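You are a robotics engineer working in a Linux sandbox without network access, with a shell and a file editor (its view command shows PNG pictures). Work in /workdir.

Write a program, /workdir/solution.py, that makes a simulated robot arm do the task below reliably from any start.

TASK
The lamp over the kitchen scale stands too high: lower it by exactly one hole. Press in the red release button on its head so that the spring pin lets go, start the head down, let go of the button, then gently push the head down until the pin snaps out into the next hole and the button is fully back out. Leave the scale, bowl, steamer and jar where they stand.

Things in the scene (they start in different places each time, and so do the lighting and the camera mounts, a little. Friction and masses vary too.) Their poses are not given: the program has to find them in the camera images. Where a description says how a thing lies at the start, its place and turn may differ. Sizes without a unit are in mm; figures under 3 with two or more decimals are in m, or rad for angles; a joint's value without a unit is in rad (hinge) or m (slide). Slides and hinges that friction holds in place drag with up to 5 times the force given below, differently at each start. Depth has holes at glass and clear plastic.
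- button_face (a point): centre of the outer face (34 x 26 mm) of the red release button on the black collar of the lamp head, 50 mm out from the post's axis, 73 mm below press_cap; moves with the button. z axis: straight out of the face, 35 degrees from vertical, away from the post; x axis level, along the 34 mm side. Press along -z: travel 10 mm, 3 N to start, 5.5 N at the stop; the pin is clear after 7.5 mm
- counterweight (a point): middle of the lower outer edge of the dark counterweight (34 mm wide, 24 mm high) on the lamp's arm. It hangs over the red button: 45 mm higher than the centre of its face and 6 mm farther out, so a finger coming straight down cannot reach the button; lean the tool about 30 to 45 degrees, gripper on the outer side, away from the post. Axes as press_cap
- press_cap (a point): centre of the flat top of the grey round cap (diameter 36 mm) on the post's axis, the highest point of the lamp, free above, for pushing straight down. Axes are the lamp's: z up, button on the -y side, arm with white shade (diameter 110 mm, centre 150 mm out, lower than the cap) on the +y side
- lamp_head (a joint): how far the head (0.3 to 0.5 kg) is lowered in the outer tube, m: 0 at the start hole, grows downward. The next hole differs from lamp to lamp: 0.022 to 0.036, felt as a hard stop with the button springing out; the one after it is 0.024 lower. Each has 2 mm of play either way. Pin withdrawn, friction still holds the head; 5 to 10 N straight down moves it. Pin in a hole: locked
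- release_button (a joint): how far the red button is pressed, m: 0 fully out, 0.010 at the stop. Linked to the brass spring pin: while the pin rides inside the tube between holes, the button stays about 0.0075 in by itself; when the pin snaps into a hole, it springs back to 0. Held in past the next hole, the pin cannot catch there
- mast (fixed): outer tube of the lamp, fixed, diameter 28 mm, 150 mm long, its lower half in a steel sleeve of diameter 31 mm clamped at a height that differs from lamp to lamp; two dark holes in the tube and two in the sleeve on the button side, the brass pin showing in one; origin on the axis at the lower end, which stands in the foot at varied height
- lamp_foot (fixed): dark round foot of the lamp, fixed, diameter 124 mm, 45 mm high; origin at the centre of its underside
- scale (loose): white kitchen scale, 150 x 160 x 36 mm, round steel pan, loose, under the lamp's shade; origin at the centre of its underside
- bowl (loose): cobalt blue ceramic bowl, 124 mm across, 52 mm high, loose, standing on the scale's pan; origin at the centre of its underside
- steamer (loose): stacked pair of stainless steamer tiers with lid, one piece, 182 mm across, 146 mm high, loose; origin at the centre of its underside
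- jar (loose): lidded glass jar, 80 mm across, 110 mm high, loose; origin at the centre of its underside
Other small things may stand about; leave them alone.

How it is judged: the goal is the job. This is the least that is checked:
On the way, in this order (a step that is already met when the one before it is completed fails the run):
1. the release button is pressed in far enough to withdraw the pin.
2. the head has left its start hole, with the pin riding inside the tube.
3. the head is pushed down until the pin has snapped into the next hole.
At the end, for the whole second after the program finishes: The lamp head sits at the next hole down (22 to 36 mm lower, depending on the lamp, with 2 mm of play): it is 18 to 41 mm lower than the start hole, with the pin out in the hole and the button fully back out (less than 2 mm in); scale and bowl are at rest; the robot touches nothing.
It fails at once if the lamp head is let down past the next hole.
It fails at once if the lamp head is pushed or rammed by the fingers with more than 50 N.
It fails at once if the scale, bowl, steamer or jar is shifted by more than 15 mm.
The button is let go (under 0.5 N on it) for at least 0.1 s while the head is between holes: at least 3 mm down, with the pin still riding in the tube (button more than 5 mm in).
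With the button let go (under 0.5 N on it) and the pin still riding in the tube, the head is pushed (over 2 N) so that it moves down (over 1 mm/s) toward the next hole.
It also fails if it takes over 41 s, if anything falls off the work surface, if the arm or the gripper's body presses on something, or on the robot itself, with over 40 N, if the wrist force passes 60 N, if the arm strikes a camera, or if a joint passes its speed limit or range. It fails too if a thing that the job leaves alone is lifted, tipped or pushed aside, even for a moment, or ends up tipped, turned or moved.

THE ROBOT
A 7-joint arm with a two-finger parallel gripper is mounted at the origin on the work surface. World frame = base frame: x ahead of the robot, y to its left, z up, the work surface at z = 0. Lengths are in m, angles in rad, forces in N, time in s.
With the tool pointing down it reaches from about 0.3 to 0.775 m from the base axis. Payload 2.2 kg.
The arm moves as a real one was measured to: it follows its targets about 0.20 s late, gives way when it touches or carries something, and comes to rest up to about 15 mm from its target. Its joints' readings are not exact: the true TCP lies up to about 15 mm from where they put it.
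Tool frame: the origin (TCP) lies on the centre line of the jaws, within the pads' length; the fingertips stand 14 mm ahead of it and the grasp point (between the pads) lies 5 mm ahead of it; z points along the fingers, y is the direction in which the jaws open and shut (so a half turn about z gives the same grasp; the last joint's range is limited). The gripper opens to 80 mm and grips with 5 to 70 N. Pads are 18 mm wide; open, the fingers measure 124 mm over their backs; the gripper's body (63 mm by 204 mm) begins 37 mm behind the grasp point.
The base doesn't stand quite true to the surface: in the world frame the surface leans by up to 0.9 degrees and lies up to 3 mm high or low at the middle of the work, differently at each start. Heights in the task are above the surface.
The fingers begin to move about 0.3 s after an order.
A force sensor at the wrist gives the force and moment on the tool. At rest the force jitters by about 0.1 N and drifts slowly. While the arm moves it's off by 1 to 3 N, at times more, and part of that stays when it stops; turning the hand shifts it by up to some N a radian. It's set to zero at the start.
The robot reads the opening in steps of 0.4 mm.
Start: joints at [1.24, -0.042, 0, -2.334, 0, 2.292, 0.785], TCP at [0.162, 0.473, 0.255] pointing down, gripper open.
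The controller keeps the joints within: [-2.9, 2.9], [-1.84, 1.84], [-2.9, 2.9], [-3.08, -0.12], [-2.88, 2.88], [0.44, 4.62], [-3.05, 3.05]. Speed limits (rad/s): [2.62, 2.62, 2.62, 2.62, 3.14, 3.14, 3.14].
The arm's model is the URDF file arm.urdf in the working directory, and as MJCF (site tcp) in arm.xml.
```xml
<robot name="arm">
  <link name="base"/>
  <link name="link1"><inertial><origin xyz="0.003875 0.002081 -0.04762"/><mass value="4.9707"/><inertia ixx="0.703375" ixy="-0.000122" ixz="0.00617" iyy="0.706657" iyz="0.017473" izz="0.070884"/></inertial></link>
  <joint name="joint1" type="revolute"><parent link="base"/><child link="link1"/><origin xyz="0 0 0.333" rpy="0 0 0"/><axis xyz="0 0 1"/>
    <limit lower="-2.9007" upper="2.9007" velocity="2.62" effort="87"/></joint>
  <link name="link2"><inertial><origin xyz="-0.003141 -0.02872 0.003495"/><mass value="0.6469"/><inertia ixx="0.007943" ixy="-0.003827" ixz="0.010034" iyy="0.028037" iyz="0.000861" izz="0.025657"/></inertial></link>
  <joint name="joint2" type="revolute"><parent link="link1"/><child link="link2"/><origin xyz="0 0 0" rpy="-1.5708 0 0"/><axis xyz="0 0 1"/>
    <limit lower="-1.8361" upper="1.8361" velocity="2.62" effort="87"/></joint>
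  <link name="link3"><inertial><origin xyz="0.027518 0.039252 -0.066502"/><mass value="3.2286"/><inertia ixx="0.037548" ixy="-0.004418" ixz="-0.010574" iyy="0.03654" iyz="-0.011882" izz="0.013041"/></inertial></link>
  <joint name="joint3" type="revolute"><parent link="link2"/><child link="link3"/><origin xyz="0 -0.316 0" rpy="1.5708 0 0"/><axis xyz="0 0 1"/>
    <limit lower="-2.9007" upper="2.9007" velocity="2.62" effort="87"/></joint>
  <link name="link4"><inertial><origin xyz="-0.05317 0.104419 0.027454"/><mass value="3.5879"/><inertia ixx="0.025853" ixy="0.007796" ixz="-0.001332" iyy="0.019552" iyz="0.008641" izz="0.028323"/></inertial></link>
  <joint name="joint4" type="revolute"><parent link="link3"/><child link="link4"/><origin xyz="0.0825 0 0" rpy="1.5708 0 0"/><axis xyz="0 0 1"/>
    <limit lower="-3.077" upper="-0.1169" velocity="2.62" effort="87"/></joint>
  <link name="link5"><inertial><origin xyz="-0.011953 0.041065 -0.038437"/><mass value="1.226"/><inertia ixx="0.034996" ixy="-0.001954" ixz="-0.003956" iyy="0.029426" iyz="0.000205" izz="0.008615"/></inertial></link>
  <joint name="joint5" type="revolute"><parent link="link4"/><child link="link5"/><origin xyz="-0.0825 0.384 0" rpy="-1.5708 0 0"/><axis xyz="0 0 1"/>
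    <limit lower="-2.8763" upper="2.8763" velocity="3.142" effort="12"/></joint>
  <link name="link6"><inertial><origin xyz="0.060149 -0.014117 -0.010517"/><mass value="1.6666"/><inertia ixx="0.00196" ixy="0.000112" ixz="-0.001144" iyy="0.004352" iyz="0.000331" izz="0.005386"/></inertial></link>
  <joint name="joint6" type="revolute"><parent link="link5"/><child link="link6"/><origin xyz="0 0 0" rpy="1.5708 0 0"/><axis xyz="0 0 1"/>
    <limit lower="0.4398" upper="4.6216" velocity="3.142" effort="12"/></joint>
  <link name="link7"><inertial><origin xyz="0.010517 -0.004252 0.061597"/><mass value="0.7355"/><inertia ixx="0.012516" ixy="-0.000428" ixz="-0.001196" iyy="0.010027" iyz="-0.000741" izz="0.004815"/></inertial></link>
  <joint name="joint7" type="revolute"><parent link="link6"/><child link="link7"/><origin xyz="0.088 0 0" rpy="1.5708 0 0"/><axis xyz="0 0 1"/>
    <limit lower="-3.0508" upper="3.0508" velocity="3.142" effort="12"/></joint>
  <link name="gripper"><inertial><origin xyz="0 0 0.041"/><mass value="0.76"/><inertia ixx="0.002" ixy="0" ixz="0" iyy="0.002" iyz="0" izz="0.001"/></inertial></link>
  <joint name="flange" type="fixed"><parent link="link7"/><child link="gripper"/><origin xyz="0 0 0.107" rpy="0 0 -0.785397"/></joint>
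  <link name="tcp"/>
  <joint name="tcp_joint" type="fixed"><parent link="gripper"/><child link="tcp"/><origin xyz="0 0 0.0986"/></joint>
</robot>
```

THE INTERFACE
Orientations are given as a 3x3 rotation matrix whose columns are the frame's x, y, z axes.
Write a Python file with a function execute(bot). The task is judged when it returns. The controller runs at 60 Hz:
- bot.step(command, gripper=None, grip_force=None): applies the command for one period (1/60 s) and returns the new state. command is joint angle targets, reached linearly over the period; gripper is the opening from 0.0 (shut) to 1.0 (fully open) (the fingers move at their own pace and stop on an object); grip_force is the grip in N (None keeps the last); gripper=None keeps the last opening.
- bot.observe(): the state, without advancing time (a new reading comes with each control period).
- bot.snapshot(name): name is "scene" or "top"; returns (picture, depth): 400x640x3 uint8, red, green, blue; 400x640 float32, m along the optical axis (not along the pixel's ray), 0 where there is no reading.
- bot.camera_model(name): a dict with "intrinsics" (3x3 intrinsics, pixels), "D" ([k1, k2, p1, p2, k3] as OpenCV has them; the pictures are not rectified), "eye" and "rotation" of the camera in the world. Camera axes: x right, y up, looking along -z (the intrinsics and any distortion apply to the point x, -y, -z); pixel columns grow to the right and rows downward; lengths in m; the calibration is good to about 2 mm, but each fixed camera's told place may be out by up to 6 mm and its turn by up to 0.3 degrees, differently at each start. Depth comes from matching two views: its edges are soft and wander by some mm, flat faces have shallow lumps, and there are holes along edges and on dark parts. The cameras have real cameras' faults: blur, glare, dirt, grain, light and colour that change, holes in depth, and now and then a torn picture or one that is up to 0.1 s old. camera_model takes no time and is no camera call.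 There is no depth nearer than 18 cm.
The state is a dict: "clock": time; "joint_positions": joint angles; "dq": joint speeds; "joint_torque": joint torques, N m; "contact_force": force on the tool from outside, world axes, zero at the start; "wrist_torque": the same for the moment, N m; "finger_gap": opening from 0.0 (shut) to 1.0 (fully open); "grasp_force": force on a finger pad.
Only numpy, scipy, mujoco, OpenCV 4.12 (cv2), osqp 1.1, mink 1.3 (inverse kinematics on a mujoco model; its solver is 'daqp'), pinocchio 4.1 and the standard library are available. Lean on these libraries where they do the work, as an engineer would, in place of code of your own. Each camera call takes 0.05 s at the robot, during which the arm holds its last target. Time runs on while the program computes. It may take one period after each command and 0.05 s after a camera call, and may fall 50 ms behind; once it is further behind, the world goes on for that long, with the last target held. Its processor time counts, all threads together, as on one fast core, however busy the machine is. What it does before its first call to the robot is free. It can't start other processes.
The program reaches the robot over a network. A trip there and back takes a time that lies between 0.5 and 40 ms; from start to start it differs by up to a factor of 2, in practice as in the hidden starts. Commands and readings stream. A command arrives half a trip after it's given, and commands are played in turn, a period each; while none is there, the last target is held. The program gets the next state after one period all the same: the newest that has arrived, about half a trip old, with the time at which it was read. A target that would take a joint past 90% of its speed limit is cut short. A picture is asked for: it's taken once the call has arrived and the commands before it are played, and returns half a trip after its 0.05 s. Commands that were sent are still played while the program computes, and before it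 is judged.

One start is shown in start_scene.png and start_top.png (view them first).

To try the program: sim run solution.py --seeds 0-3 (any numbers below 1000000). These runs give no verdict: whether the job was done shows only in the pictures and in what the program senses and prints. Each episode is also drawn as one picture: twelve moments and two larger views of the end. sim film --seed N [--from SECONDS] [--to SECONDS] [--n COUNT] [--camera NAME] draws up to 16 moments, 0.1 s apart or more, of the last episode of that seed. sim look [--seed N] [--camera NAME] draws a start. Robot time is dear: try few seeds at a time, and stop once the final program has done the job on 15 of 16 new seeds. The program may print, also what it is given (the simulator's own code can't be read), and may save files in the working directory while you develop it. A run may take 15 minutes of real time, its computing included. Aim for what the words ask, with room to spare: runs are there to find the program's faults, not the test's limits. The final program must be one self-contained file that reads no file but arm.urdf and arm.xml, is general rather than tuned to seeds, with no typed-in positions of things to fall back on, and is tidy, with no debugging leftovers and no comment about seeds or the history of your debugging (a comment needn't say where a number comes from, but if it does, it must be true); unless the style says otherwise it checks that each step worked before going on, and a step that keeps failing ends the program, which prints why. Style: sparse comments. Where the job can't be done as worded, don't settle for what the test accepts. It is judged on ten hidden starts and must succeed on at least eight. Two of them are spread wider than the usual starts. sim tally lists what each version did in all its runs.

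View /workdir/start_scene.png

View /workdir/start_top.png

```bash
cd /workdir; ls -la; cat arm.xml; sim --help; sim run --help; sim look --help; nproc
```

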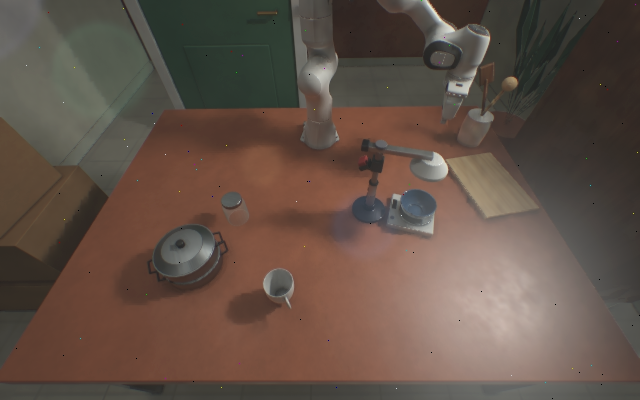

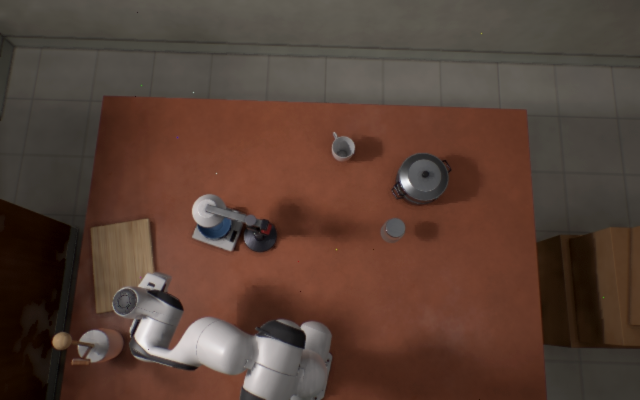

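```text
total 452
drwxr-xr-x  3 agent agent   4096 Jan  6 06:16 .
drwxr-xr-x 23 root  root    4096 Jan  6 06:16 ..
-rw-r--r--  1 agent agent   3568 Jan  1  1970 arm.urdf
-rw-r--r--  1 agent agent   2538 Jan  1  1970 arm.xml
drwxr-xr-x  2 agent agent   4096 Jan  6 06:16 pics
-rw-r--r--  1 agent agent 216077 Jan  1  1970 start_scene.png
-rw-r--r--  1 agent agent 225053 Jan  1  1970 start_top.png
<mujoco model="arm">
  <compiler angle="radian" eulerseq="XYZ"/>
  <worldbody>
    <body name="link1" pos="0 0 0.333" euler="0 0 0">
      <joint name="joint1" axis="0 0 1" range="-2.9007 2.9007" armature="0.17"/>
      <inertial pos="0.003875 0.002081 -0.04762" mass="4.9707" fullinertia="0.703375 0.706657 0.070884 -0.000122 0.00617 0.017473"/>
      <body name="link2" pos="0 0 0" euler="-1.5708 0 0">
        <joint name="joint2" axis="0 0 1" range="-1.8361 1.8361" armature="0.142"/>
        <inertial pos="-0.003141 -0.02872 0.003495" mass="0.6469" fullinertia="0.007943 0.028037 0.025657 -0.003827 0.010034 0.000861"/>
        <body name="link3" pos="0 -0.316 0" euler="1.5708 0 0">
          <joint name="joint3" axis="0 0 1" range="-2.9007 2.9007" armature="0.112"/>
          <inertial pos="0.027518 0.039252 -0.066502" mass="3.2286" fullinertia="0.037548 0.03654 0.013041 -0.004418 -0.010574 -0.011882"/>
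          <body name="link4" pos="0.0825 0 0" euler="1.5708 0 0">
            <joint name="joint4" axis="0 0 1" range="-3.077 -0.1169" armature="0.115"/>
            <inertial pos="-0.05317 0.104419 0.027454" mass="3.5879" fullinertia="0.025853 0.019552 0.028323 0.007796 -0.001332 0.008641"/>
            <body name="link5" pos="-0.0825 0.384 0" euler="-1.5708 0 0">
              <joint name="joint5" axis="0 0 1" range="-2.8763 2.8763" armature="0.0456"/>
              <inertial pos="-0.011953 0.041065 -0.038437" mass="1.226" fullinertia="0.034996 0.029426 0.008615 -0.001954 -0.003956 0.000205"/>
              <body name="link6" pos="0 0 0" euler="1.5708 0 0">
                <joint name="joint6" axis="0 0 1" range="0.4398 4.6216" armature="0.0421"/>
                <inertial pos="0.060149 -0.014117 -0.010517" mass="1.6666" fullinertia="0.00196 0.004352 0.005386 0.000112 -0.001144 0.000331"/>
                <body name="link7" pos="0.088 0 0" euler="1.5708 0 0">
                  <joint name="joint7" axis="0 0 1" range="-3.0508 3.0508" armature="0.0293"/>
                  <inertial pos="0.010517 -0.004252 0.061597" mass="0.7355" fullinertia="0.012516 0.010027 0.004815 -0.000428 -0.001196 -0.000741"/>
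                  <body name="gripper" pos="0 0 0.107" euler="0 0 -0.785397">
                    <inertial pos="0 0 0.041" mass="0.76" diaginertia="0.002 0.002 0.001"/>
                    <site name="tcp" pos="0 0 0.0986"/>
                  </body>
                </body>
              </body>
            </body>
          </body>
        </body>
      </body>
    </body>
  </worldbody>
</mujoco>usage: sim [-h] {run,look,film,tally} ...

positional arguments:
  {run,look,film,tally}

options:
  -h, --help            show this help message and exit
usage: sim run [-h] [--seeds SEEDS] [--film] program

positional arguments:
  program

options:
  -h, --help     show this help message and exit
  --seeds SEEDS
  --film
usage: sim look [-h] [--seed SEED] [--camera CAMERA]

options:
  -h, --help       show this help message and exit
  --seed SEED
  --camera CAMERA
4
```

```bash
cd /workdir; mkdir -p data; cat > cap.py <<'E'
import numpy as np, pickle, time, os
def execute(bot):
    out={'s':bot.observe()}
    for n in ('scene','top'):
        out[n+'_m']=bot.camera_model(n)
        out[n]=[bot.snapshot(n) for _ in range(5)]
    k=len(os.listdir('data'))
    pickle.dump(out,open(f'data/c{k}.pkl','wb'))
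    print(k,out['s'],out['scene_m'],out['top_m'])
E
sim run cap.py --seeds 0-0; ls data pics; sim look --seed 1; sim film --help
```

```text
seed 0: ran (1.88 s)
  peaks (forces smoothed over 0.04 s; joint_speed as a share of its limit): {'wrist_N': 0.03, 'joint_speed': 0.0}
  printed:
    0 {'clock': 0.0, 'joint_positions': array([ 1.23989098e+00, -4.16655820e-02,  1.05602480e-04, -2.33403917e+00,
           -2.89689563e-07,  2.29243124e+00,  7.85416911e-01]), 'dq': array([-1.22259444e-03, -9.19668029e-04, -9.00527329e-04, -7.23604080e-05,
            5.49234449e-04,  1.91777065e-03,  3.95980987e-04]), 'joint_torque': array([-8.98598897e-02, -2.68581778e+01, -1.19769153e-01,  2.05796416e+01,
            4.64298020e-01,  2.23479209e+00, -3.91715641e-03]), 'contact_force': array([0., 0., 0.]), 'wrist_torque': array([-0.00307366, -0.00198815, -0.00462327]), 'grasp_force': 0.0, 'finger_gap': 1.0017391304347827} {'intrinsics': array([[276.77777778,   0.        , 319.5       ],
           [  0.        , 276.77777778, 199.5       ],
           [  0.        ,   0.        ,   1.        ]]), 'D': array([0.0016, 0.    , 0.    , 0.    , 0.    ]), 'eye': array([1.06239614, 0.00596017, 0.86335269]), 'rotation': array([[-0.03971357, -0.77147912,  0.63501401],
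           [ 0.9991078 , -0.03979745,  0.01413391],
           [ 0.01436792,  0.63500876,  0.77237131]])} {'intrinsics': array([[507.35555556,   0.        , 313.57777778],
           [  0.        , 506.92222222, 194.65555556],
           [  0.        ,   0.        ,   1.        ]]), 'D': array([0., 0., 0., 0., 0.]), 'eye': array([ 0.15154044, -0.03155323,  1.86253643]), 'rotation': array([[-0.01869342,  0.97455815, -0.2233539 ],
           [-0.99976901, -0.02058971, -0.00616404],
           [-0.01060601,  0.22318708,  0.97471793]])}
1 run
data:
c0.pkl

pics:
picture: /workdir/pics/look_1.png
usage: sim film [-h] [--seed SEED] [--from START] [--to STOP] [--n N]
                [--camera CAMERA]

options:
  -h, --help       show this help message and exit
  --seed SEED
  --from START
  --to STOP
  --n N
  --camera CAMERA
```

```bash
cd /workdir; sed -i 's/print(k.*/print(k)/' cap.py; sim run cap.py --seeds 1-7; ls data pics
```

View /workdir/pics/look_1.png

```text
seed 1: ran (1.88 s)
  peaks (forces smoothed over 0.04 s; joint_speed as a share of its limit): {'wrist_N': 0.02, 'joint_speed': 0.0}
  printed:
    1
seed 2: ran (1.88 s)
  peaks (forces smoothed over 0.04 s; joint_speed as a share of its limit): {'wrist_N': 0.03, 'joint_speed': 0.0}
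  printed:
    2
seed 3: ran (1.87 s)
  peaks (forces smoothed over 0.04 s; joint_speed as a share of its limit): {'wrist_N': 0.03, 'joint_speed': 0.0}
  printed:
    3
seed 4: ran (1.89 s)
  peaks (forces smoothed over 0.04 s; joint_speed as a share of its limit): {'wrist_N': 0.04, 'joint_speed': 0.0}
  printed:
    4
seed 5: ran (1.91 s)
  peaks (forces smoothed over 0.04 s; joint_speed as a share of its limit): {'wrist_N': 0.05, 'joint_speed': 0.0}
  printed:
    5
seed 6: ran (1.92 s)
  peaks (forces smoothed over 0.04 s; joint_speed as a share of its limit): {'wrist_N': 0.03, 'joint_speed': 0.0}
  printed:
    7
seed 7: ran (1.88 s)
  peaks (forces smoothed over 0.04 s; joint_speed as a share of its limit): {'wrist_N': 0.03, 'joint_speed': 0.0}
  printed:
    6
7 run
data:
c0.pkl
c1.pkl
c2.pkl
c3.pkl
c4.pkl
c5.pkl
c6.pkl
c7.pkl

pics:
look_1.png
```

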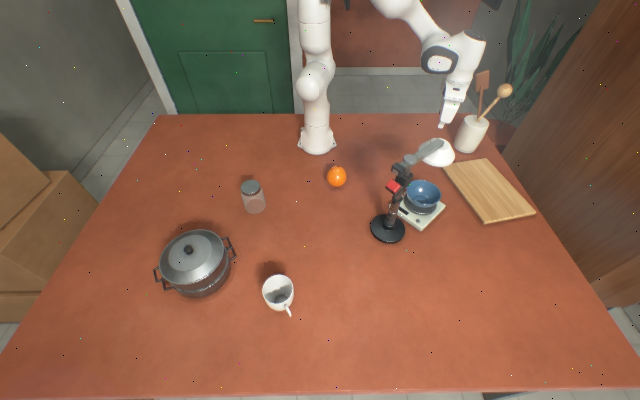

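```bash
cd /workdir; cat > v.py <<'E'
import numpy as np, pickle, cv2
def cloud(d,m):
    v,u=np.mgrid[:400,:640]
    p=cv2.undistortPoints(np.stack([u,v],-1).reshape(-1,1,2).astype(np.float64),m['intrinsics'],m['D']).reshape(400,640,2)
    r=np.stack([p[...,0],-p[...,1],-np.ones((400,640))],-1)
    return m['eye']+(r*d[...,None])@m['rotation'].T
def proj(P,m):
    c=(np.atleast_2d(P)-m['eye'])@m['rotation']; c=c*[1,-1,-1]
    return cv2.projectPoints(c,np.zeros(3),np.zeros(3),m['intrinsics'],m['D'])[0].reshape(-1,2)
def fuse(sh):
    rgb=np.median([s[0] for s in sh],0).astype(np.uint8)
    d=np.array([s[1] for s in sh]); d=np.where(d>0,d,np.nan)
    return rgb,np.nanmedian(d,0)
if __name__=='__main__':
  import warnings; warnings.simplefilter('ignore')
  full=[];rows=[]
  for k in range(8):
    o=pickle.load(open(f'data/c{k}.pkl','rb'))
    rgb,d=fuse(o['top']);P=cloud(d,o['top_m'])
    m=(P[...,2]>.22)&(P[...,2]<.45)&(P[...,0]>.33)&(P[...,0]<.9)&(abs(P[...,1])<.45)
    c=np.median(P[m],0);print(k,c,np.percentile(P[m][:,2],[50,90,99]))
    row=[]
    for n in('scene','top'):
        rgb,d=fuse(o[n]);P=cloud(d,o[n+'_m'])
        if n=='scene':full.append(rgb)
        u,v=proj(c-[0,0,.04],o[n+'_m'])[0].astype(int)
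        z=cv2.applyColorMap(np.nan_to_num(np.clip(P[...,2]/.4*255,0,255)).astype(np.uint8),cv2.COLORMAP_TURBO)[...,::-1].copy();z[np.isnan(d)]=0
        for im in(rgb,z): row.append(cv2.resize(im[v-50:v+50,u-55:u+55],None,fx=4,fy=4,interpolation=cv2.INTER_NEAREST))
    rows.append(np.hstack(row))
  cv2.imwrite('a.png',np.vstack(rows[:4])[...,::-1]);cv2.imwrite('b.png',np.vstack(rows[4:])[...,::-1])
  cv2.imwrite('f.png',np.vstack([np.hstack(full[i:i+2]) for i in(0,2,4,6)])[...,::-1])
E
python3 v.py; python3 -c "import matplotlib"
```

View /workdir/a.png

View /workdir/b.png

View /workdir/f.png

```text
0 [0.63914748 0.18535158 0.3032936 ] [0.3032936  0.32369914 0.33130519]
1 [0.41580755 0.3432531  0.30711076] [0.30711076 0.32708784 0.33410344]
2 [0.64933589 0.18879038 0.29491248] [0.29491248 0.31697112 0.32408528]
3 [0.54130701 0.10845069 0.29844913] [0.29844913 0.31802073 0.32327356]
4 [0.58789852 0.10897763 0.30092204] [0.30092204 0.32052576 0.33046173]
5 [0.67670507 0.09595056 0.29650777] [0.29650777 0.31734841 0.32833427]
6 [0.60486804 0.22569578 0.29064328] [0.29064328 0.31130822 0.31717129]
7 [0.47206673 0.14459441 0.30555302] [0.30555302 0.32657124 0.33702701]
Traceback (most recent call last):
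  File "<string>", line 1, in <module>
    import matplotlib
ModuleNotFoundError: No module named 'matplotlib'
```

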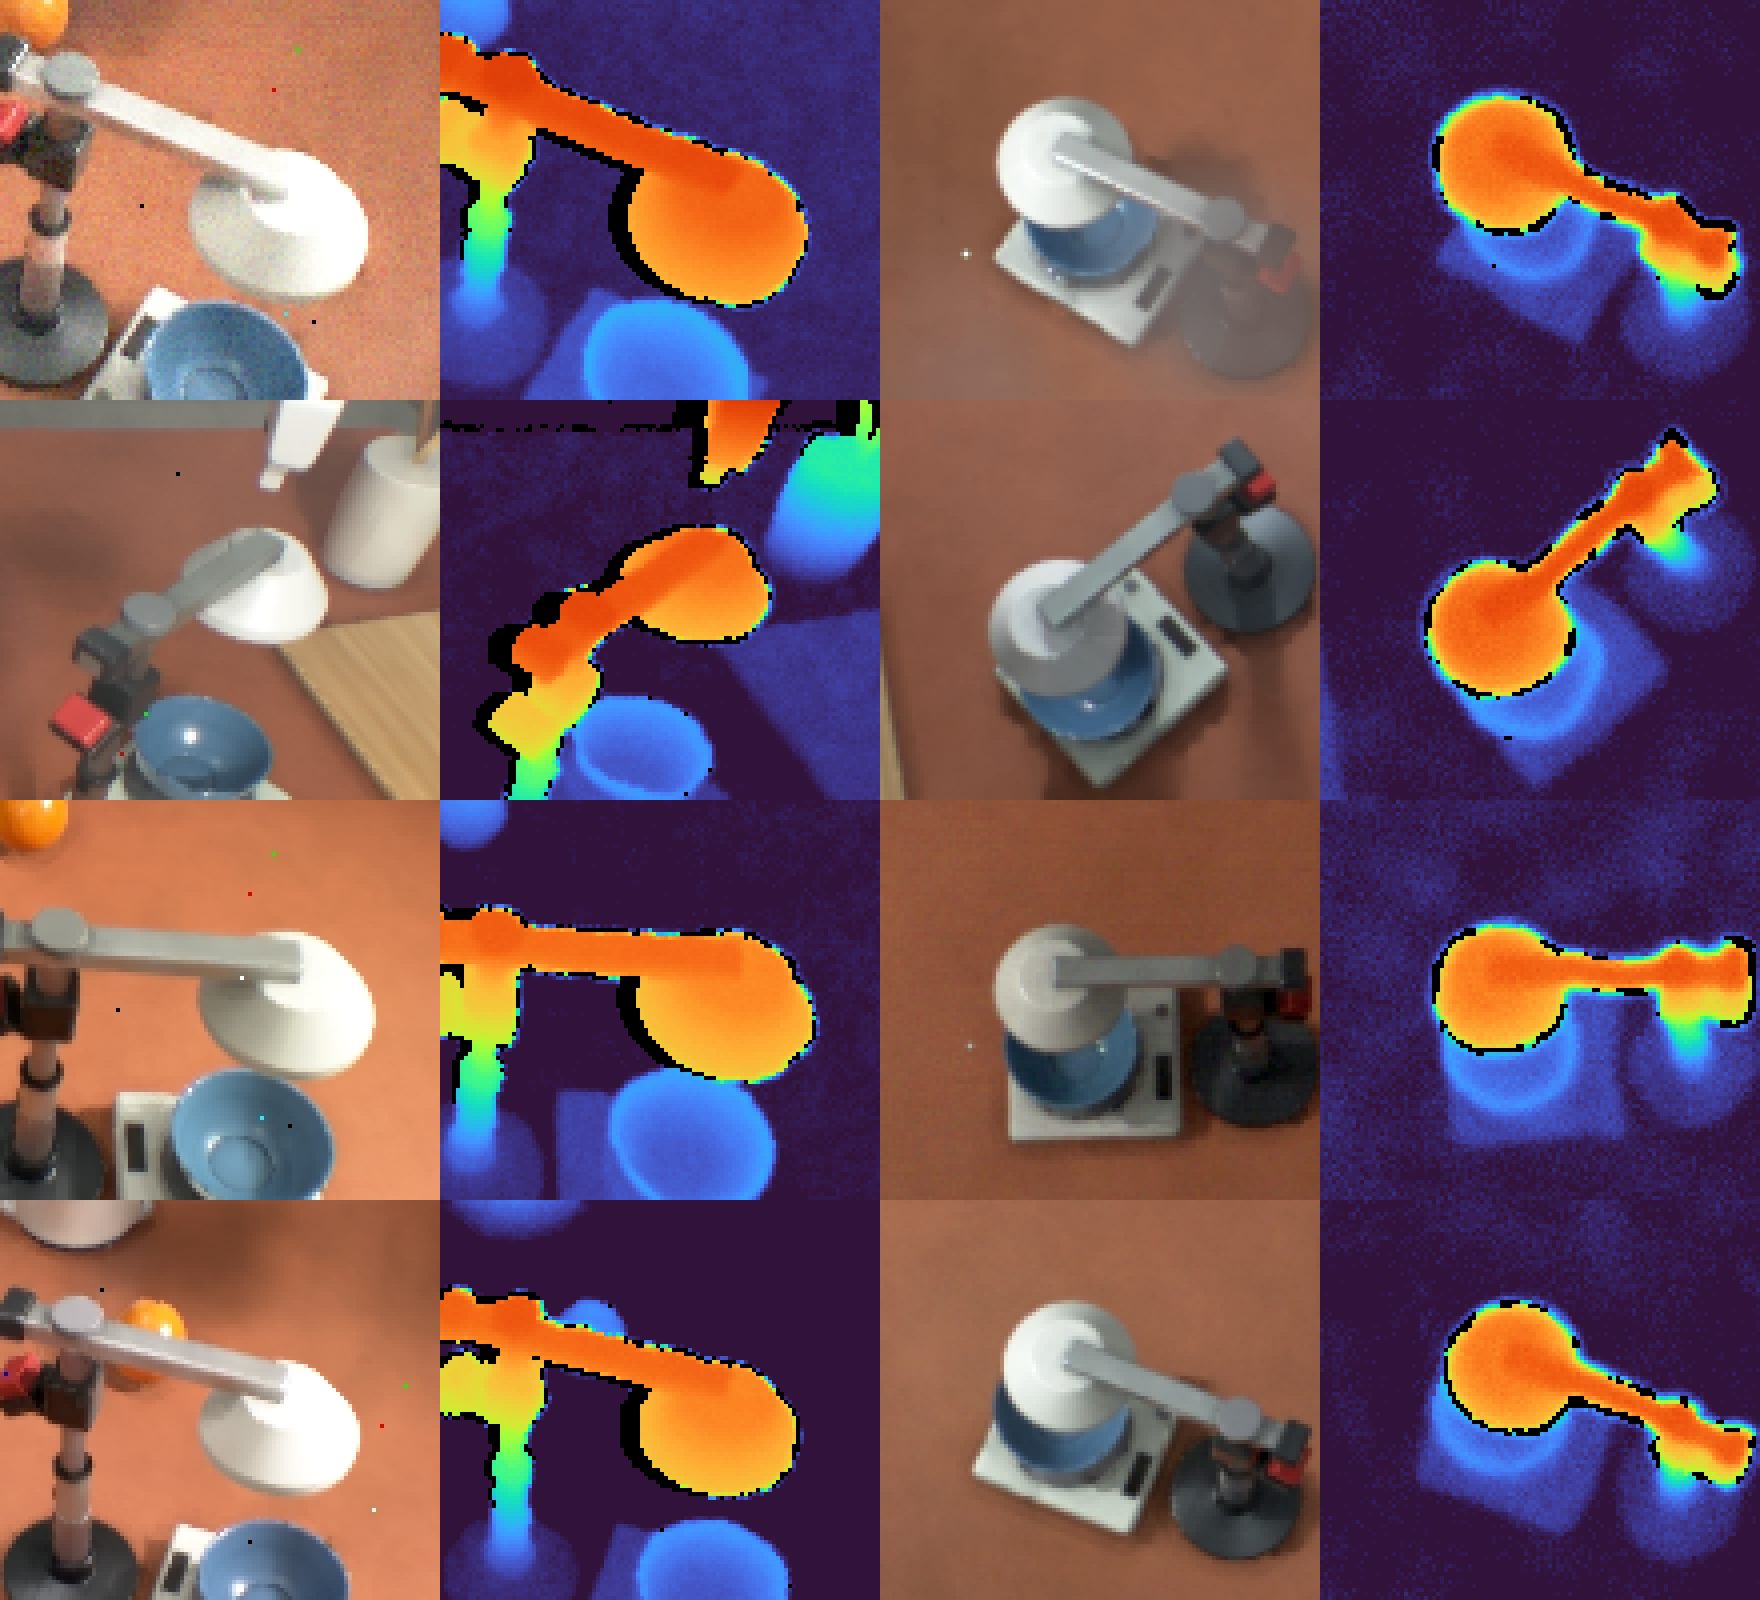

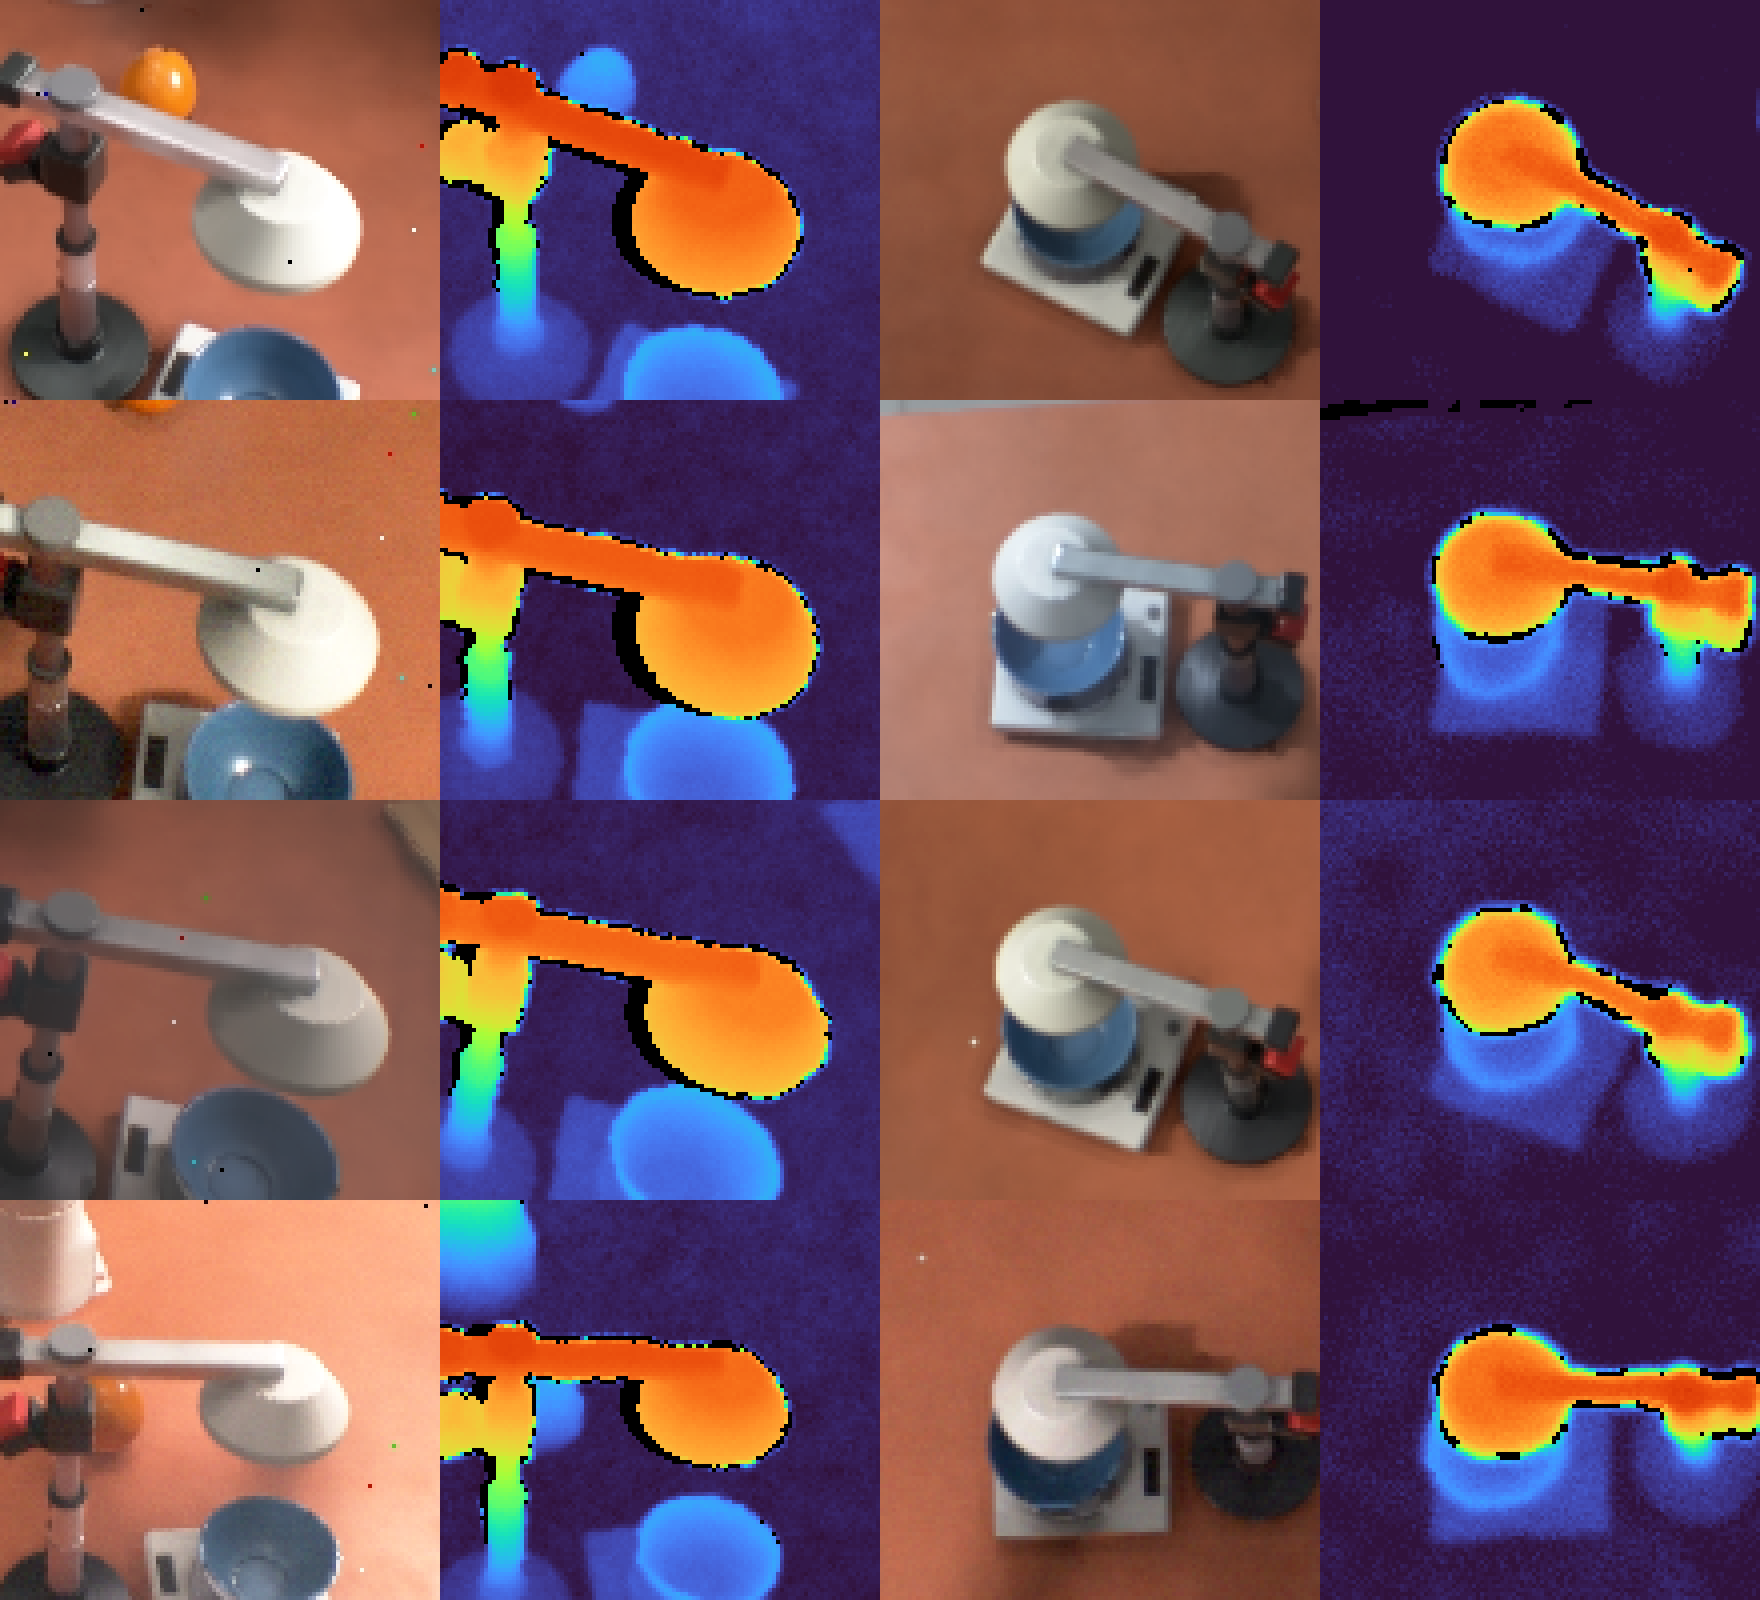

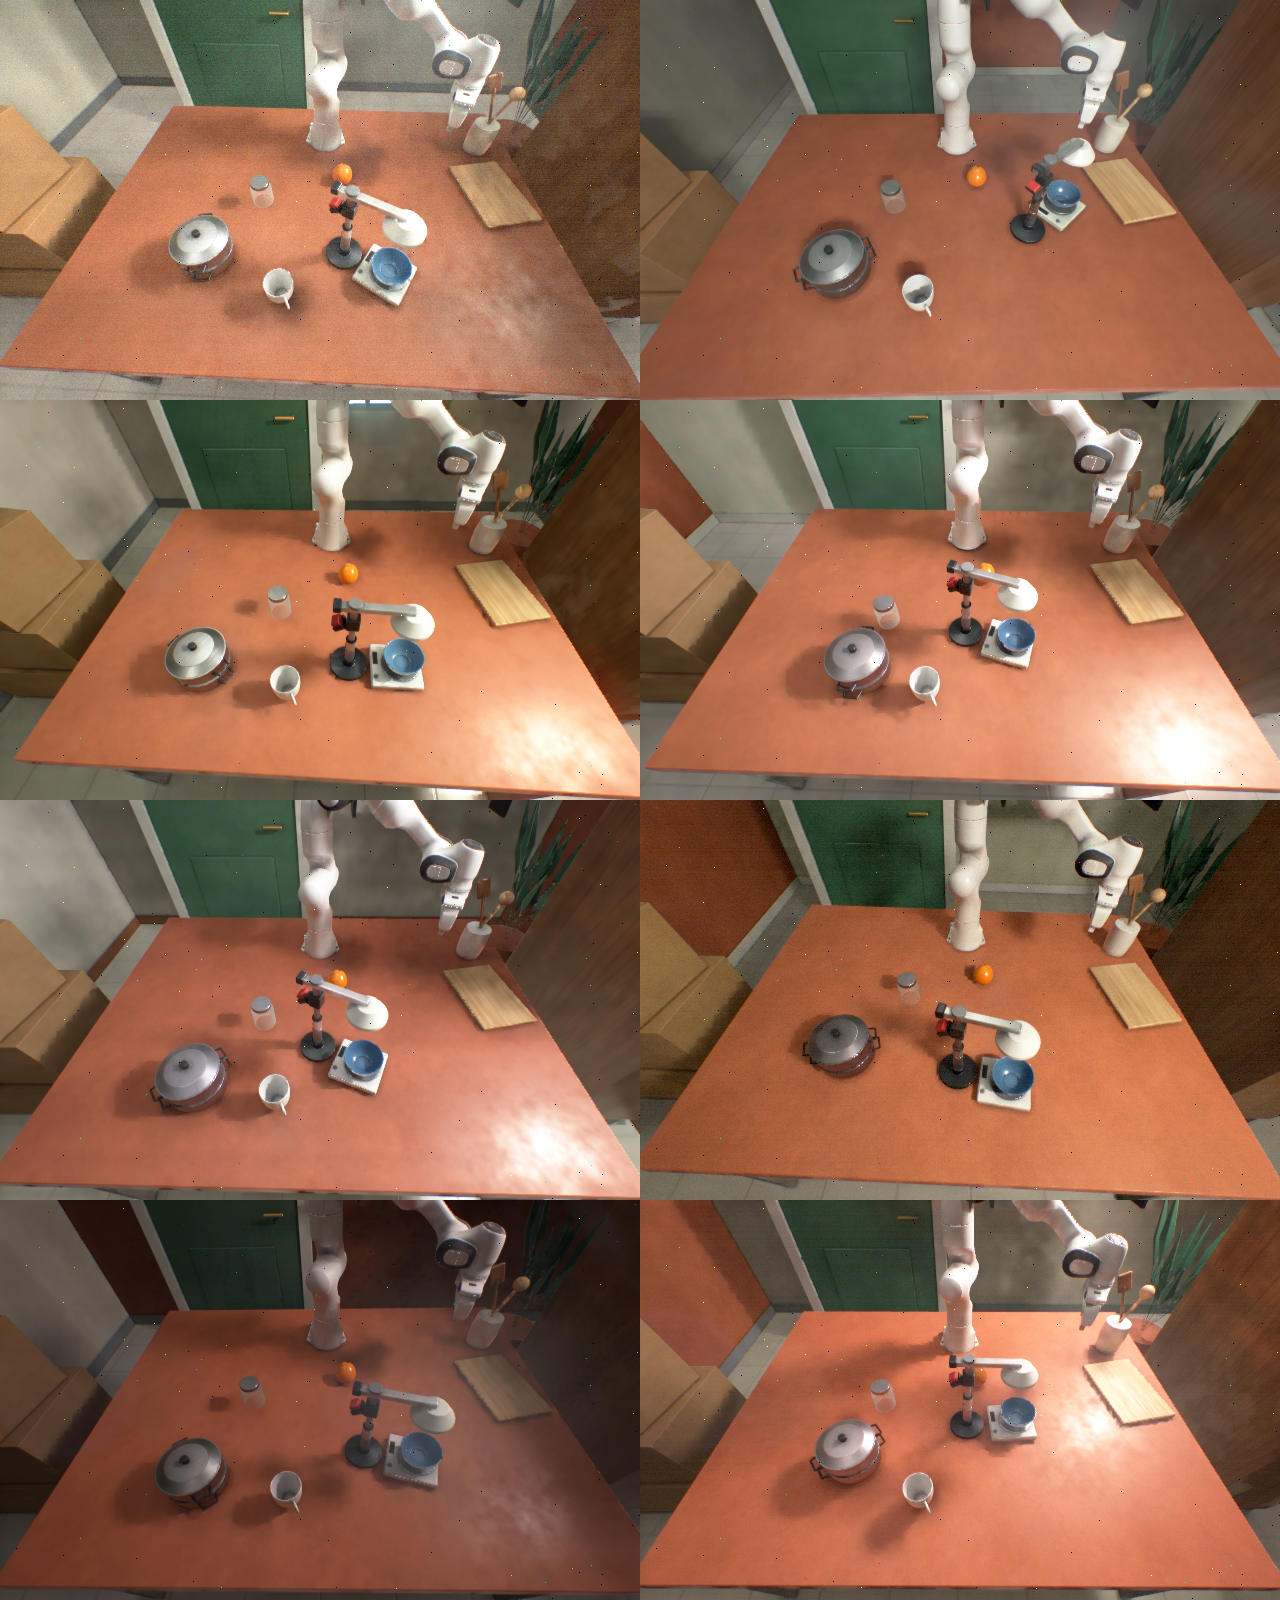

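```bash
cd /workdir; cat > pool.py <<'E'
from v import *
import warnings; warnings.simplefilter('ignore')
from scipy import ndimage as ni
from scipy.optimize import least_squares
from scipy.spatial import cKDTree
def Rz(a):c,s=np.cos(a),np.sin(a);return np.array([[c,-s,0],[s,c,0],[0,0,1]])
def clean(d):
    dd=np.nan_to_num(d); return np.where((ni.maximum_filter(dd,3)-ni.minimum_filter(dd,3)<.03),d,np.nan)
def views(L,C,name,sc=3000,rng=((-.09,.22),(-.34,.02))):
    ims=[]
    for a,b,(r0,r1),(s0,s1) in ((1,2,rng[0],rng[1]),(0,2,(-.11,.11),rng[1]),(0,1,(-.11,.11),(rng[0][0],rng[0][0]+rng[1][1]-rng[1][0]))):
        W,H=int(round((r1-r0)*sc)),int(round((s1-s0)*sc)); im=np.full((H,W,3),(200,230,200),np.uint8)
        for g in np.arange(-.5,.5,.01):
            col=(90,90,255) if abs(g)<1e-6 else (120,150,120) if round(g*100)%5==0 else (180,210,180)
            cv2.line(im,(int((g-r0)*sc),0),(int((g-r0)*sc),H),col);cv2.line(im,(0,int((s1-g)*sc)),(W,int((s1-g)*sc)),col)
        u=((L[:,a]-r0)*sc).astype(int);v=((s1-L[:,b])*sc).astype(int);k=(u>0)&(u<W-1)&(v>0)&(v<H-1)
        if b==1 and name=='l.png':k&=L[:,2]>-.1
        for du in(0,1):
          for dv in (0,1): im[v[k]+dv,u[k]+du]=C[k]
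        ims.append(im)
    cv2.imwrite(name,np.hstack(ims)[...,::-1])
if __name__=='__main__':
  A=[];Cs=[]
  for k in range(8):
    o=pickle.load(open(f'data/c{k}.pkl','rb'))
    rgb,d=fuse(o['scene']);P=cloud(clean(d),o['scene_m']).reshape(-1,3);C=rgb.reshape(-1,3)
    m=(P[:,2]>.2)&(P[:,2]<.4)&(P[:,0]>.3)&(P[:,0]<.9)&(abs(P[:,1])<.45)
    Q=P[m];zt=np.percentile(Q[:,2],99.3);cap=Q[Q[:,2]>zt-.003];c=np.median(cap,0)
    arm=Q[Q[:,2]>zt-.016];e=np.linalg.svd(arm[:,:2]-arm[:,:2].mean(0),full_matrices=0)[2][0];e*=np.sign(e[1]);yaw=np.arctan2(-e[0],e[1])
    L=(P-c)@Rz(yaw);m=(abs(L[:,0])<.07)&(L[:,1]>-.1)&(L[:,1]<.22)&(L[:,2]>-.34)&(L[:,2]<.03)
    print(k,c,np.degrees(yaw),[ (s[1]>0).mean().round(3) for s in o['scene']], np.nanmedian(np.nanstd([np.where(s[1]>0,s[1],np.nan).ravel()[m] for s in o['scene']],0)))
    A.append(L[m]);Cs.append(C[m])
  views(np.vstack(A),np.vstack(Cs),'l.png',2600)
E
python3 pool.py
```

View /workdir/l.png

```text
0 [0.5988275  0.07701365 0.33856151] -26.401240393405082 [np.float64(0.923), np.float64(0.923), np.float64(0.923), np.float64(0.923), np.float64(0.924)] 0.0017914212
1 [0.49910659 0.24957414 0.33172783] 38.530014845629985 [np.float64(0.93), np.float64(0.93), np.float64(0.928), np.float64(0.93), np.float64(0.93)] 0.002242615
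2 [0.6476288  0.07330186 0.318506  ] -2.2117398410732774 [np.float64(0.931), np.float64(0.932), np.float64(0.933), np.float64(0.932), np.float64(0.93)] 0.0017899303
3 [0.51963175 0.00235337 0.32241671] -17.933348737206398 [np.float64(0.934), np.float64(0.935), np.float64(0.935), np.float64(0.934), np.float64(0.936)] 0.0020340022
4 [0.5588564  0.00309859 0.3435815 ] -25.13932217041917 [np.float64(0.933), np.float64(0.932), np.float64(0.932), np.float64(0.932), np.float64(0.933)] 0.0019116995
5 [ 0.6739669  -0.01579866  0.32748328] -11.995972225560381 [np.float64(0.925), np.float64(0.927), np.float64(0.925), np.float64(0.928), np.float64(0.924)] 0.0017019612
6 [0.59473358 0.11535021 0.32161971] -14.185846329819332 [np.float64(0.93), np.float64(0.932), np.float64(0.933), np.float64(0.928), np.float64(0.93)] 0.001784233
7 [0.48654291 0.02717115 0.33440388] -1.2495873805518725 [np.float64(0.934), np.float64(0.936), np.float64(0.933), np.float64(0.934), np.float64(0.935)] 0.00222635
```

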